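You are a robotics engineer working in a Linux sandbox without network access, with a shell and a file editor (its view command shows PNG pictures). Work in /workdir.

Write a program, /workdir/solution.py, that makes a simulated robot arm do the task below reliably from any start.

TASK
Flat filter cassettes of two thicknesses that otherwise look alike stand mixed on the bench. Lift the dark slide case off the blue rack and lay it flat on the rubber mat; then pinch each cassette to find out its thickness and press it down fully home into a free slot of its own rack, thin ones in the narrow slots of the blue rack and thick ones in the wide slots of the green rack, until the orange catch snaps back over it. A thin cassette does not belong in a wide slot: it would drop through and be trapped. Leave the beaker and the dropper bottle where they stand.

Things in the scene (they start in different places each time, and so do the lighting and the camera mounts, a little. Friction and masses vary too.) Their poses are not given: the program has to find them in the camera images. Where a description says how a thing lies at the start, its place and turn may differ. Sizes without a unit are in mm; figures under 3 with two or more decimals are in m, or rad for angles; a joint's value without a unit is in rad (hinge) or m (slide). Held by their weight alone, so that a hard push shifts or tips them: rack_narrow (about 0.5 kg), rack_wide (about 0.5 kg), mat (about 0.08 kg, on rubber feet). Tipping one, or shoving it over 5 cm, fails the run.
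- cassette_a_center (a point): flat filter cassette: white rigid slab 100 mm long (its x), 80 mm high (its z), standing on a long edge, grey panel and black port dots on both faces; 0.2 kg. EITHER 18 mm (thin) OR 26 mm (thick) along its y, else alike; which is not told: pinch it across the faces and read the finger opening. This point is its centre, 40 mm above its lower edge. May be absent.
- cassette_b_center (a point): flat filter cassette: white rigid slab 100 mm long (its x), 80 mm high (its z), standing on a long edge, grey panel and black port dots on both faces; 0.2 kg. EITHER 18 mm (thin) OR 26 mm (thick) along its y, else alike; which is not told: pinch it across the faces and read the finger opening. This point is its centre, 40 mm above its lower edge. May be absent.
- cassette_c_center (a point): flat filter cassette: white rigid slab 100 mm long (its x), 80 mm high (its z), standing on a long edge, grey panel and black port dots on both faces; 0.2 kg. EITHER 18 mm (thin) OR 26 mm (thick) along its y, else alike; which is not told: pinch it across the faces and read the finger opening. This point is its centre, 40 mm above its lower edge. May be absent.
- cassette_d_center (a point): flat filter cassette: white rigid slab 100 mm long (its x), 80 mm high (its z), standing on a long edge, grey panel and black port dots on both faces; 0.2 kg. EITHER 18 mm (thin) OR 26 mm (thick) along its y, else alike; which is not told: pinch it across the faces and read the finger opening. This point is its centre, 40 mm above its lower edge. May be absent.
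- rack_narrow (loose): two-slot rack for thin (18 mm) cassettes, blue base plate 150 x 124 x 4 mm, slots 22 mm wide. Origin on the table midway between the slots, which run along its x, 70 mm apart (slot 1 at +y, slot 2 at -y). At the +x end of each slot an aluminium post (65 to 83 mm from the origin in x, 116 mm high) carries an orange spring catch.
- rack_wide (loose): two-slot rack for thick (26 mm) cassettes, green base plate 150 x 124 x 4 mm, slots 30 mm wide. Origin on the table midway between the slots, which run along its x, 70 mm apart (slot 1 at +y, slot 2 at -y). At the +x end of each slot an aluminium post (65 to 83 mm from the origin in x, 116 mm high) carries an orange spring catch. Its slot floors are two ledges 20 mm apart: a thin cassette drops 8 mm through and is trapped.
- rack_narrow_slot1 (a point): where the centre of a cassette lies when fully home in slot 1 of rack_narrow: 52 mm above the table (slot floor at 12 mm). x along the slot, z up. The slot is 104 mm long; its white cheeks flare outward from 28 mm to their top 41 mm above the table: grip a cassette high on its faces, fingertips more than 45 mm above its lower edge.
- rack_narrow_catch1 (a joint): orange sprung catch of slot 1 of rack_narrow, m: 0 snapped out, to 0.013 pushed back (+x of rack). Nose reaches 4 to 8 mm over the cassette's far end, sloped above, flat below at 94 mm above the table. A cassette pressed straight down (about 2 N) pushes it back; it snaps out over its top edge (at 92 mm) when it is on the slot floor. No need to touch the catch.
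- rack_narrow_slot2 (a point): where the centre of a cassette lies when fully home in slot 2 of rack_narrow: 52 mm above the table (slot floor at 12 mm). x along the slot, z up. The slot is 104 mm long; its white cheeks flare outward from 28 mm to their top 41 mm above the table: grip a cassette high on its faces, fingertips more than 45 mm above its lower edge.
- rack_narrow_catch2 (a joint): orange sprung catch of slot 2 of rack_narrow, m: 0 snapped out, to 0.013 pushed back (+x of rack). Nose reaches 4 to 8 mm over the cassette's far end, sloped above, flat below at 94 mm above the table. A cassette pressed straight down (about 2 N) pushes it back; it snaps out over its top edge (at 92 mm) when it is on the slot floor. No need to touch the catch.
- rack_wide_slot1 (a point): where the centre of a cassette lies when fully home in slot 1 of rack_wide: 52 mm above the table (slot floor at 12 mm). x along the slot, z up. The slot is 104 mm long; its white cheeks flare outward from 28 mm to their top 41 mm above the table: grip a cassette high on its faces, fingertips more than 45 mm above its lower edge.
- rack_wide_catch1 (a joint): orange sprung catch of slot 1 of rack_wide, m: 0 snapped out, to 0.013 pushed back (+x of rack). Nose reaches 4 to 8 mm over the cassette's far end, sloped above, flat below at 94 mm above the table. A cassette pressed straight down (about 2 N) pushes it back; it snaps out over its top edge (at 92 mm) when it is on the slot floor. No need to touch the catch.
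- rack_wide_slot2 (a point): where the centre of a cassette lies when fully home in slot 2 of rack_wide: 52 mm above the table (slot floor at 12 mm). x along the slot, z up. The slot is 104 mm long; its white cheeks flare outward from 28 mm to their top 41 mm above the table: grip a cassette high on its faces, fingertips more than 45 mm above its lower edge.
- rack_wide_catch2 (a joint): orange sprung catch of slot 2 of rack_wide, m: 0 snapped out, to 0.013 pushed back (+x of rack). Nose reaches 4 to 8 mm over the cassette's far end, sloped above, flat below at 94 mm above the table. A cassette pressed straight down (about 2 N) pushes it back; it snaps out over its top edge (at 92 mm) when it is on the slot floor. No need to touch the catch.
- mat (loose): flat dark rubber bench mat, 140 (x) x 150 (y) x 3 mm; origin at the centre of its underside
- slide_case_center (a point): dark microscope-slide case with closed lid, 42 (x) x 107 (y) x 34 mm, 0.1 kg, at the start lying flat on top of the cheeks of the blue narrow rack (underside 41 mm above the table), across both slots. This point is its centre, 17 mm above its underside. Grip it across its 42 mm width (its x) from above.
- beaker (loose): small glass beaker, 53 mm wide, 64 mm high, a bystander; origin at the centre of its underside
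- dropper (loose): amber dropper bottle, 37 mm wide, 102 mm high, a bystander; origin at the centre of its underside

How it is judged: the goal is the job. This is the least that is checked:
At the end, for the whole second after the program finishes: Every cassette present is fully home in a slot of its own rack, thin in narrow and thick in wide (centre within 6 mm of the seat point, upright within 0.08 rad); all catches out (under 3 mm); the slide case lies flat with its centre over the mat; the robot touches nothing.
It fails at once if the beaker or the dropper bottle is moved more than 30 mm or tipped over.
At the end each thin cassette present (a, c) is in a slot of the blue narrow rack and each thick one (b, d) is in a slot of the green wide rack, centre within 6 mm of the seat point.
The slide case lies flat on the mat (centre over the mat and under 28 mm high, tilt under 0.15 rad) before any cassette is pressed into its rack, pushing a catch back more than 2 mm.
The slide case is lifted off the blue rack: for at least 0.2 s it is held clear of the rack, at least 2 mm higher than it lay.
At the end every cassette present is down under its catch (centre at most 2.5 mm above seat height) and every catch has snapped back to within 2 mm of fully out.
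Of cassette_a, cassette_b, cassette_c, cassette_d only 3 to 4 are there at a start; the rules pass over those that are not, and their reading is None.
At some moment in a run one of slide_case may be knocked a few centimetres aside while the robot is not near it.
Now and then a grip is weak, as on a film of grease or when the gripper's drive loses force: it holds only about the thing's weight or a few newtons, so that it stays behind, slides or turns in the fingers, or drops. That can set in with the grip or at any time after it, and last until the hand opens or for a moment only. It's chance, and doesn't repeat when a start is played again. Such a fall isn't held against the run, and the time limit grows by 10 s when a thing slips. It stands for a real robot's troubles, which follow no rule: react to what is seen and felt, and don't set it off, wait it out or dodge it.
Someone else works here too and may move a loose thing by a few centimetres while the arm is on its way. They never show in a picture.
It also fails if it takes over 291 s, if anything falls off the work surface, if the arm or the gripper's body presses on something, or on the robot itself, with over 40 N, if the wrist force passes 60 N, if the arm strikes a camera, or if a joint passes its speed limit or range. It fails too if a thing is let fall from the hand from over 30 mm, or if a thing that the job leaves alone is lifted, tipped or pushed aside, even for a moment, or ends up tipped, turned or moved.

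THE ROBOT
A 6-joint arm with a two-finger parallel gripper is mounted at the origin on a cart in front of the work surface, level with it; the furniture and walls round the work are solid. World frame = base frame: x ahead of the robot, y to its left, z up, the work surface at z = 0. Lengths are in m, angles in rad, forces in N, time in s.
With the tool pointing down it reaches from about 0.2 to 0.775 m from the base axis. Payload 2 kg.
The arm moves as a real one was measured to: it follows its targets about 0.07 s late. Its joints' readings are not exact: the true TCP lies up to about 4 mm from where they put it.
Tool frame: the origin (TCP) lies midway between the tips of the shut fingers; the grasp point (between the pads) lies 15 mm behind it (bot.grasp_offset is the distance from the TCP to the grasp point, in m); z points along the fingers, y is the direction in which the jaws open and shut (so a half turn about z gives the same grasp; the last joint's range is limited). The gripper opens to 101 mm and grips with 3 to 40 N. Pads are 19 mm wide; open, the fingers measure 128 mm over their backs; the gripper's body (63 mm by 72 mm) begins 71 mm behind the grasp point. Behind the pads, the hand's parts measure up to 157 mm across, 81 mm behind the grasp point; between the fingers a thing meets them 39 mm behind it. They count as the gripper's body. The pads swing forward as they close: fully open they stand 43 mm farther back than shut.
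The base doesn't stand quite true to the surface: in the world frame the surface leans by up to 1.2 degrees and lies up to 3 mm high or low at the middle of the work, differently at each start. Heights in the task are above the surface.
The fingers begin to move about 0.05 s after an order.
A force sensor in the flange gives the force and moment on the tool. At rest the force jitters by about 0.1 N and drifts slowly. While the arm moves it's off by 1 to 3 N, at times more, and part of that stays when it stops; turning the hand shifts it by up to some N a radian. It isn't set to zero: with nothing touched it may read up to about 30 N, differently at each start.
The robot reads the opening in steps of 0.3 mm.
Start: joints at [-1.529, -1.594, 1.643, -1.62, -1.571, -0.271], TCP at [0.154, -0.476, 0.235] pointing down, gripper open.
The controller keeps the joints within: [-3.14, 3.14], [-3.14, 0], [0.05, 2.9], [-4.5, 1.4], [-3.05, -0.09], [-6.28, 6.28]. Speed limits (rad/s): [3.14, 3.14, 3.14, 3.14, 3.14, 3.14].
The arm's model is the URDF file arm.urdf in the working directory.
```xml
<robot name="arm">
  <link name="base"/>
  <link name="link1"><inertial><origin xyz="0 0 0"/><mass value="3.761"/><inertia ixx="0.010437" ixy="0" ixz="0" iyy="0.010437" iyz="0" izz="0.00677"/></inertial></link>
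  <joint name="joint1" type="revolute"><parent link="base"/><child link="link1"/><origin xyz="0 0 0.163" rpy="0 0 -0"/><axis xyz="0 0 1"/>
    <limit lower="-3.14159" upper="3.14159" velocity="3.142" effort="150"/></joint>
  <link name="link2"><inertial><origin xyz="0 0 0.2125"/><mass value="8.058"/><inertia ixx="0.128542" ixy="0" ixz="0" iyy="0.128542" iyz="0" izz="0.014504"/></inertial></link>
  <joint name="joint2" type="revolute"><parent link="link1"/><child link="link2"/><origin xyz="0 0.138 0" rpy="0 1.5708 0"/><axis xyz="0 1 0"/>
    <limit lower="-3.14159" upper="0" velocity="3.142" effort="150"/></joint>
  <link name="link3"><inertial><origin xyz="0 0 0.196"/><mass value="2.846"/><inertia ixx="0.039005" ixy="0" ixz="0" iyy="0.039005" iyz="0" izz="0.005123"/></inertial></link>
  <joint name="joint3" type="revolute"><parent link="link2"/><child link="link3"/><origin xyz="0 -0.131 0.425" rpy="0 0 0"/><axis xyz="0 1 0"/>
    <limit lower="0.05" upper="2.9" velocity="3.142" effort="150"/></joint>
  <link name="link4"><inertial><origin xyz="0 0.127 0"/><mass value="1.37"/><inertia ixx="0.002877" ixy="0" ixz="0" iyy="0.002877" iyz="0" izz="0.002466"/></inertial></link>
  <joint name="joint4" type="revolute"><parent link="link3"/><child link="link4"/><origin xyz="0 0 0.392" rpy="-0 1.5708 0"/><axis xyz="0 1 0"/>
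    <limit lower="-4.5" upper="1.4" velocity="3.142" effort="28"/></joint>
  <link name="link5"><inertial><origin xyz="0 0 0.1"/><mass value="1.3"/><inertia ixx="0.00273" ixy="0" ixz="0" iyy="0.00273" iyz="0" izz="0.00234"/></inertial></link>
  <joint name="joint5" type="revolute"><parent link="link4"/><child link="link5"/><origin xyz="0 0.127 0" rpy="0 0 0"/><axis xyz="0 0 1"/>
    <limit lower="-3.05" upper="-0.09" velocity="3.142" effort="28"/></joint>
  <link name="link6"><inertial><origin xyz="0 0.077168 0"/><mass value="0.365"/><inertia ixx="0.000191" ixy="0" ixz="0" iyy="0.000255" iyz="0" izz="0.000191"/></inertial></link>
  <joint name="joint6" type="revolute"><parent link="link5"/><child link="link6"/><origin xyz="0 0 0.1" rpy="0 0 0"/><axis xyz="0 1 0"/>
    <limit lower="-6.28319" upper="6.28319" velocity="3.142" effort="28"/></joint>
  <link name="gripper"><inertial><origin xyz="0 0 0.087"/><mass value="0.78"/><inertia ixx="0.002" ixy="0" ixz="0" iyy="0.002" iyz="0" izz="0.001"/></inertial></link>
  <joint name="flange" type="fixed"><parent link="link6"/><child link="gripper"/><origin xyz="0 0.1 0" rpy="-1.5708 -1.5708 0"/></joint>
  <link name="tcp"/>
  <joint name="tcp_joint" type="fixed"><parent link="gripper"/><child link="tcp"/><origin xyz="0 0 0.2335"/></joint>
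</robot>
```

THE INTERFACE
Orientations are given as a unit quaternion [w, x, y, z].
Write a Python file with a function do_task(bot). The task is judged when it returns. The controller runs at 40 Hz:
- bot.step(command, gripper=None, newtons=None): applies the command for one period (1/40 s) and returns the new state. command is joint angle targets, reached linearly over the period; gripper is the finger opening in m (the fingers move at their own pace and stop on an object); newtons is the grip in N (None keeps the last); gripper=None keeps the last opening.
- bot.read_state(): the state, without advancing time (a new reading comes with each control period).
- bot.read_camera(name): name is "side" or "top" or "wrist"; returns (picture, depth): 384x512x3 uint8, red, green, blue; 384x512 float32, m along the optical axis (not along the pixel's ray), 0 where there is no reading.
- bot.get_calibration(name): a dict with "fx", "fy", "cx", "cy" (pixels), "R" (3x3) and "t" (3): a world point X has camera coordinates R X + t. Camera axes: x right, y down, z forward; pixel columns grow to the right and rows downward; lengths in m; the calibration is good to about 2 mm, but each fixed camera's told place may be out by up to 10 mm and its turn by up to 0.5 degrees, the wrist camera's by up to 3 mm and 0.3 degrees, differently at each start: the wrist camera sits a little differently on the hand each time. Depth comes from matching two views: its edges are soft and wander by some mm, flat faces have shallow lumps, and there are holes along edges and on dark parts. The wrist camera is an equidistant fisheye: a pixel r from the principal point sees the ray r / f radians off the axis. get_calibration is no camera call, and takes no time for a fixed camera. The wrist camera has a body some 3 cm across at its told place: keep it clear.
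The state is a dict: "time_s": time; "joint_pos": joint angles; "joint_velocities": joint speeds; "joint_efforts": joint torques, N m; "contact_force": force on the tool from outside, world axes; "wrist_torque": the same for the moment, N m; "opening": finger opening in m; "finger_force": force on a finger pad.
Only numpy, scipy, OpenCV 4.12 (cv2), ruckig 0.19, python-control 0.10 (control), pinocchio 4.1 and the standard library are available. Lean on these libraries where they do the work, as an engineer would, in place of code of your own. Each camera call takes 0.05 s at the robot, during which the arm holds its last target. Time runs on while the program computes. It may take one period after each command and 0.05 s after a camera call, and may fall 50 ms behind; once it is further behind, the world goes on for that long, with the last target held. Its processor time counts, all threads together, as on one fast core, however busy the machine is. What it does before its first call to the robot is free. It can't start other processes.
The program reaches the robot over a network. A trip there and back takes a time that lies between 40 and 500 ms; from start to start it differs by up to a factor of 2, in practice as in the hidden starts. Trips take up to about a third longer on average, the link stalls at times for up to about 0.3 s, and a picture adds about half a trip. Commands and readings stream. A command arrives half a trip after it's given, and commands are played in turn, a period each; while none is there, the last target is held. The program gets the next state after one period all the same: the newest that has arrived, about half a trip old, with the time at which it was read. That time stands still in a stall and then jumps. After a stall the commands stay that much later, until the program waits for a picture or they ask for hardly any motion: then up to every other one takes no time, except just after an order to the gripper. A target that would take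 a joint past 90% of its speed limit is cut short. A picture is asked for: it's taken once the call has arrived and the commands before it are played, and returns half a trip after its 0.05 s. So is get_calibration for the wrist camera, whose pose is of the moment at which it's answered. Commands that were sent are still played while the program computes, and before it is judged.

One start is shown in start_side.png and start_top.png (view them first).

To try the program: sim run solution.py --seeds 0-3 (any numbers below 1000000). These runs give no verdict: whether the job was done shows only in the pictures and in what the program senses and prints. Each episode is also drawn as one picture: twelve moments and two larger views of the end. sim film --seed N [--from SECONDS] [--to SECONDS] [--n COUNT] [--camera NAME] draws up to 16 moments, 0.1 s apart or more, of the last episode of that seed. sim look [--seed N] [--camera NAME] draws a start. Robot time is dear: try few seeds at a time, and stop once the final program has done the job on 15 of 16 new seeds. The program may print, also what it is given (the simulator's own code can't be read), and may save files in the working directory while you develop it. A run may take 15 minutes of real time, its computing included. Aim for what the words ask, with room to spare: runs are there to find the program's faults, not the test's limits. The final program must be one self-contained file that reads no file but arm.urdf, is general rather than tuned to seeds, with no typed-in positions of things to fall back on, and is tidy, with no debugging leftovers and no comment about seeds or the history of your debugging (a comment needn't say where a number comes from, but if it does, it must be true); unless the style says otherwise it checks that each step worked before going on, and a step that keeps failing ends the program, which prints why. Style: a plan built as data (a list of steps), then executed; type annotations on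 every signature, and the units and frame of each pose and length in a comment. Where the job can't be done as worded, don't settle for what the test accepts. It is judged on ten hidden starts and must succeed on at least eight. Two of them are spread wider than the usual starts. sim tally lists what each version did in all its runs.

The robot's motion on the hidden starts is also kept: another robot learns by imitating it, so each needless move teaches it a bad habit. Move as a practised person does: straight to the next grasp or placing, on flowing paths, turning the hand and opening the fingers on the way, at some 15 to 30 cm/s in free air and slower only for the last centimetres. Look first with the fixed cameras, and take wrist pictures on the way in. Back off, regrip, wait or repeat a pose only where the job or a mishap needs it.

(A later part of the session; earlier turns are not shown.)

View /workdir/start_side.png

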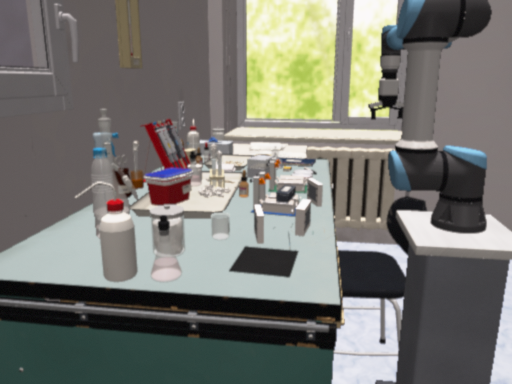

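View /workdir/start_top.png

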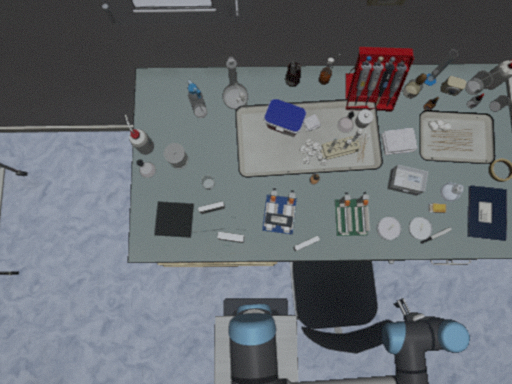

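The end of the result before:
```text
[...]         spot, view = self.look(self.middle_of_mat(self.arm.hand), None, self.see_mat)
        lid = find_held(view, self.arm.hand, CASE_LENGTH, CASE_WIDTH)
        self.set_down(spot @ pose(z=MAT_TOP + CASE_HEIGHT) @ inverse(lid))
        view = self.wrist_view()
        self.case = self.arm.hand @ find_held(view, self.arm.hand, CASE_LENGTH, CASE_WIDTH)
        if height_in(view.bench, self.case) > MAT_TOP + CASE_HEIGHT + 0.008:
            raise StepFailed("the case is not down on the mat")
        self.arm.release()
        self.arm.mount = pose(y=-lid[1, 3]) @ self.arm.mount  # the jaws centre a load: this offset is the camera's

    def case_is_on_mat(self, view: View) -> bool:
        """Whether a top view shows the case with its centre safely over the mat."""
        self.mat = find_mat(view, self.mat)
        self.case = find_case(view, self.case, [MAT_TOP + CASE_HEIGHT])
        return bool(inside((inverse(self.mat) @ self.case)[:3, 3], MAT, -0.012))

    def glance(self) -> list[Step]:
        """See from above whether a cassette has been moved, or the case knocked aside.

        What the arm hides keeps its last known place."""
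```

```bash
cd /workdir; export OMP_NUM_THREADS=1 OPENBLAS_NUM_THREADS=1
PYTHONPATH=dev python - <<'E'
from ed import *
between('    def see_fallen','    def tip_over','''    def see_fallen(self, view: View, guess: Pose) -> Pose:
        """The upper face of the fallen cassette nearest to the guess, or else of a standing one close by."""
        tops = [face.pose for face in find_fallen(view)]
        tops = tops or [top for top in find_standing(view) if distance(top, guess) < 0.15]
        if not tops:
            raise NotSeen("the cassette is not in sight")
        return tops[nearest(tops, guess)]

    def stand_up(self) -> list[Step]:
        """Look for a missing cassette with the fingers wide open. If it has fallen over, tip it from
        its face onto a short edge, and from there onto a long edge."""
        guess = self.cassettes[nearest(self.cassettes, self.arm.hand)]
        for _ in range(3):
            try:
                found, view = self.look(facing(guess, heading(self.arm.hand) / 2), FULL_OPENING, self.see_fallen)
            except NotSeen:
                return [SEARCH]
            self.cassettes[nearest(self.cassettes, guess)] = found
            faces = find_fallen(view)
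            if not faces:
                return []
            guess = self.tip_over(view, faces[nearest([face.pose for face in faces], found)])
            if abs(height_in(self.bench, guess) - CASSETTE_HEIGHT) < 0.005:
                return []
        raise StepFailed("the cassette is still not upright")

''')
save()
E
python -m pyflakes solution.py; sim run solution.py --seeds 100-107
```

```text
seed 100: ran (35.72 s, 0.66 s of it while the program computed)
  peaks (forces smoothed over 0.04 s; joint_speed as a share of its limit): {'wrist_N': 24.55, 'joint_speed': 0.64}; upsets: ['slide_case knocked at 18.1 s']
  printed:
    Done: 3 cassettes are home and the slide case is on the mat.
seed 101: ran (36.61 s, 0.72 s of it while the program computed)
  peaks (forces smoothed over 0.04 s; joint_speed as a share of its limit): {'wrist_N': 16.66, 'joint_speed': 0.63}; upsets: ['slide_case knocked at 30.3 s']
  printed:
    Done: 3 cassettes are home and the slide case is on the mat.
seed 102: ran (39.9 s, 0.82 s of it while the program computed)
  peaks (forces smoothed over 0.04 s; joint_speed as a share of its limit): {'wrist_N': 17.52, 'joint_speed': 0.52}; upsets: ['rack_wide was moved 26 mm at 16.2 s']
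  printed:
    Done: 3 cassettes are home and the slide case is on the mat.
seed 103: ran (56.87 s, 0.81 s of it while the program computed)
  peaks (forces smoothed over 0.04 s; joint_speed as a share of its limit): {'wrist_N': 23.56, 'joint_speed': 0.62}; upsets: ['cassette_a was moved 18 mm at 8.6 s', 'slide_case knocked at 33.0 s']
  printed:
    Done: 4 cassettes are home and the slide case is on the mat.
seed 104: ran (54.12 s, 0.76 s of it while the program computed)
  peaks (forces smoothed over 0.04 s; joint_speed as a share of its limit): {'wrist_N': 21.72, 'joint_speed': 0.66}; upsets: ['slide_case knocked at 27.9 s']
  printed:
    Done: 4 cassettes are home and the slide case is on the mat.
seed 105: ran (43.21 s, 0.78 s of it while the program computed)
  peaks (forces smoothed over 0.04 s; joint_speed as a share of its limit): {'wrist_N': 16.91, 'joint_speed': 0.64}; upsets: ['cassette_a was moved 29 mm at 5.1 s']
  printed:
    At 15 s, trying again to carry the cassette to its rack: it slipped out of the fingers.
    Done: 3 cassettes are home and the slide case is on the mat.
seed 106: ran (51.12 s, 1.08 s of it while the program computed)
  peaks (forces smoothed over 0.04 s; joint_speed as a share of its limit): {'wrist_N': 15.54, 'joint_speed': 0.61}; upsets: ['slide_case knocked at 49.1 s']
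  printed:
    At 46 s, trying again to check that the slide case is on the mat: the mat is not in sight.
    Done: 4 cassettes are home and the slide case is on the mat.
seed 107: ran (46.41 s, 0.8 s of it while the program computed)
  peaks (forces smoothed over 0.04 s; joint_speed as a share of its limit): {'wrist_N': 16.58, 'joint_speed': 0.69}; upsets: ['slide_case knocked at 17.7 s']
  printed:
    Done: 4 cassettes are home and the slide case is on the mat.
seed 100 drawn, picture: /workdir/pics/film_61_100.png
seed 101 drawn, picture: /workdir/pics/film_61_101.png
seed 102 drawn, picture: /workdir/pics/film_61_102.png
seed 103 drawn, picture: /workdir/pics/film_61_103.png
seed 104 drawn, picture: /workdir/pics/film_61_104.png
seed 105 drawn, picture: /workdir/pics/film_61_105.png
seed 106 drawn, picture: /workdir/pics/film_61_106.png
seed 107 drawn, picture: /workdir/pics/film_61_107.png
8 run
```

```bash
cd /workdir; cat > dev/ends.py <<'E'
import cv2,numpy as np,sys,glob
L=[]
for s in sys.argv[1:]:
    a=cv2.imread(sorted(glob.glob(f'pics/film_*_{s}.png'),key=lambda f:int(f.split('_')[1]))[-1])
    t=cv2.resize(a[825:1000,740:1080],None,fx=2,fy=2,interpolation=cv2.INTER_CUBIC);w=a[675:1025,150:450]
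    L.append(cv2.putText(np.hstack([t,w]),s,(5,25),0,.8,(0,255,255),2))
cv2.imwrite('pics/v.png',np.vstack([np.hstack(L[i:i+2]) for i in range(0,len(L),2)]))
E
python dev/ends.py $(seq 100 107); sim film --seed 106 --from 44 --to 51 --n 8 --camera top
```

View /workdir/pics/v.png

View /workdir/pics/part_5_106.png

```text
picture: /workdir/pics/part_5_106.png
```

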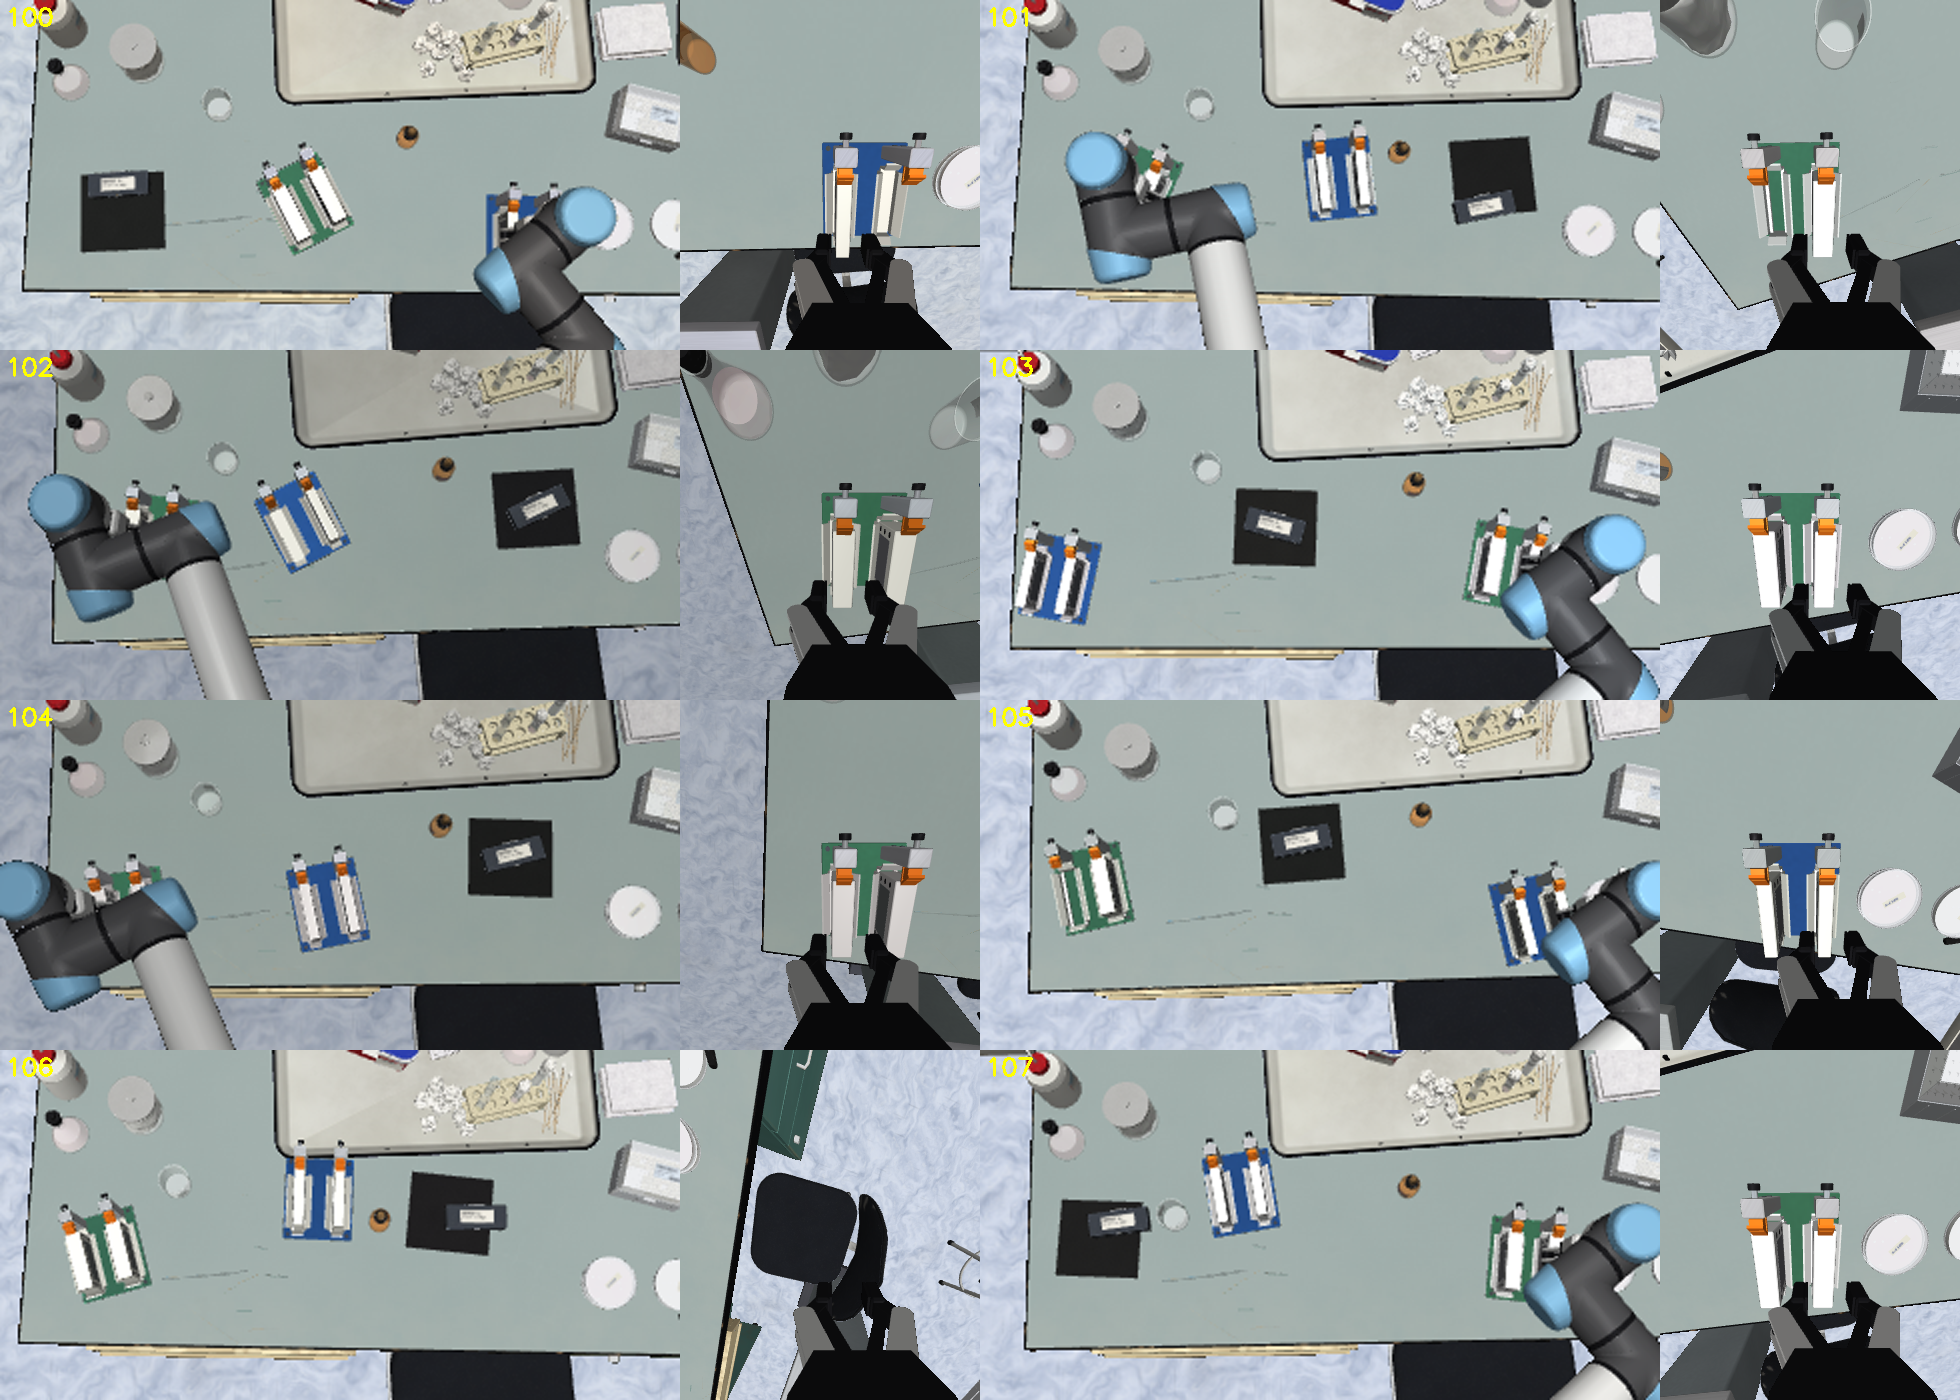

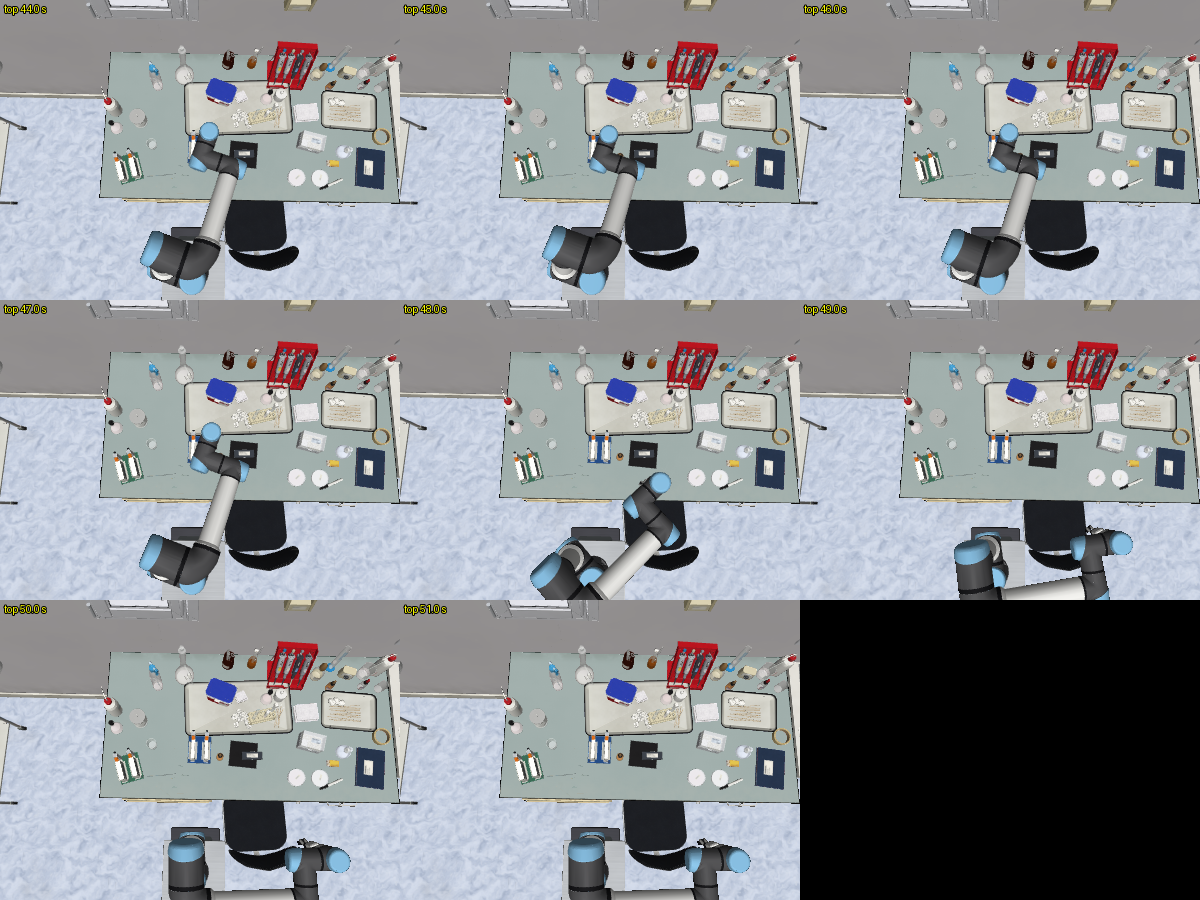

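```bash
cd /workdir; export OMP_NUM_THREADS=1 OPENBLAS_NUM_THREADS=1
PYTHONPATH=dev python - <<'E'
from ed import *
rep('''over the mat."""
        self.mat = find_mat(view, self.mat)
''','''over the mat."""
        with suppress(NotSeen):  # partly hidden by the arm, the mat counts as lying where it was last seen
            self.mat = find_mat(view, self.mat)
''')
rep("from dataclasses import","from contextlib import suppress\nfrom dataclasses import")
rep("self.racks[THIN], [CHEEK_TOP + CASE_HEIGHT])","self.racks[THIN], LID_LEVELS)")
rep("self.case, [MAT_TOP + CASE_HEIGHT, CHEEK_TOP + CASE_HEIGHT])","self.case, LID_LEVELS)")
rep("REACH = (","LID_LEVELS = (CHEEK_TOP + CASE_HEIGHT, MAT_TOP + CASE_HEIGHT)  # above the bench: on a rack, on the mat\nREACH = (")
rep('''            todo.extendleft((extra, 0) for''','''            if further:
                print(f"At {job.arm.state['time_s']:.0f} s, adding: {', '.join(extra.name for extra in further)}.")
            todo.extendleft((extra, 0) for''')
between("    try:\n        job = Job(Arm(bot))",None,'''    arm = Arm(bot)
    for _ in range(ATTEMPTS):
        try:
            job = Job(arm)
        except StepFailed as failure:
            print(f"The survey failed: {failure}.")
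        else:
            execute(job, make_plan(len(job.cassettes)))
            return
    print("Stopped: could not survey the bench.")
''')
save()
E
python -m pyflakes solution.py; awk 'length>120{print FNR}' solution.py; sim run solution.py --seeds 200-207 | grep -v drawn
```

```text
seed 200: ran (49.11 s, 0.73 s of it while the program computed)
  peaks (forces smoothed over 0.04 s; joint_speed as a share of its limit): {'wrist_N': 23.36, 'joint_speed': 0.61}
  printed:
    Done: 4 cassettes are home and the slide case is on the mat.
seed 201: ran (39.29 s, 0.7 s of it while the program computed)
  peaks (forces smoothed over 0.04 s; joint_speed as a share of its limit): {'wrist_N': 22.21, 'joint_speed': 0.43}
  printed:
    Done: 3 cassettes are home and the slide case is on the mat.
seed 202: ran (45.27 s, 0.9 s of it while the program computed)
  peaks (forces smoothed over 0.04 s; joint_speed as a share of its limit): {'wrist_N': 19.9, 'joint_speed': 0.65}; upsets: ['slide_case knocked at 19.8 s']
  printed:
    Done: 4 cassettes are home and the slide case is on the mat.
seed 203: ran (45.48 s, 0.88 s of it while the program computed)
  peaks (forces smoothed over 0.04 s; joint_speed as a share of its limit): {'wrist_N': 19.97, 'joint_speed': 0.6}; upsets: ['cassette_a was moved 23 mm at 2.5 s', 'slide_case knocked at 24.0 s']
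  printed:
    Done: 4 cassettes are home and the slide case is on the mat.
seed 204: ran (44.02 s, 0.98 s of it while the program computed)
  peaks (forces smoothed over 0.04 s; joint_speed as a share of its limit): {'wrist_N': 22.25, 'joint_speed': 0.55}
  printed:
    Done: 4 cassettes are home and the slide case is on the mat.
seed 205: ran (39.61 s, 0.8 s of it while the program computed)
  peaks (forces smoothed over 0.04 s; joint_speed as a share of its limit): {'wrist_N': 15.99, 'joint_speed': 0.65}; upsets: ['rack_wide was moved 21 mm at 7.8 s']
  printed:
    Done: 3 cassettes are home and the slide case is on the mat.
seed 206: ran (43.93 s, 0.78 s of it while the program computed)
  peaks (forces smoothed over 0.04 s; joint_speed as a share of its limit): {'wrist_N': 13.6, 'joint_speed': 0.52}; upsets: ['cassette_a was moved 22 mm at 9.2 s']
  printed:
    At 5 s, trying again to lay the slide case on the mat: it slipped out of the fingers.
    Done: 3 cassettes are home and the slide case is on the mat.
seed 207: ran (66.99 s, 1.11 s of it while the program computed)
  peaks (forces smoothed over 0.04 s; joint_speed as a share of its limit): {'wrist_N': 19.98, 'joint_speed': 0.62}; upsets: ['cassette_a was moved 16 mm at 8.3 s', 'slide_case knocked at 12.6 s']
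  printed:
    At 17 s, adding: put the cassette back, take the slide case, lay the slide case on the mat, pinch a cassette, carry the cassette to its rack.
    Done: 4 cassettes are home and the slide case is on the mat.
8 run
```

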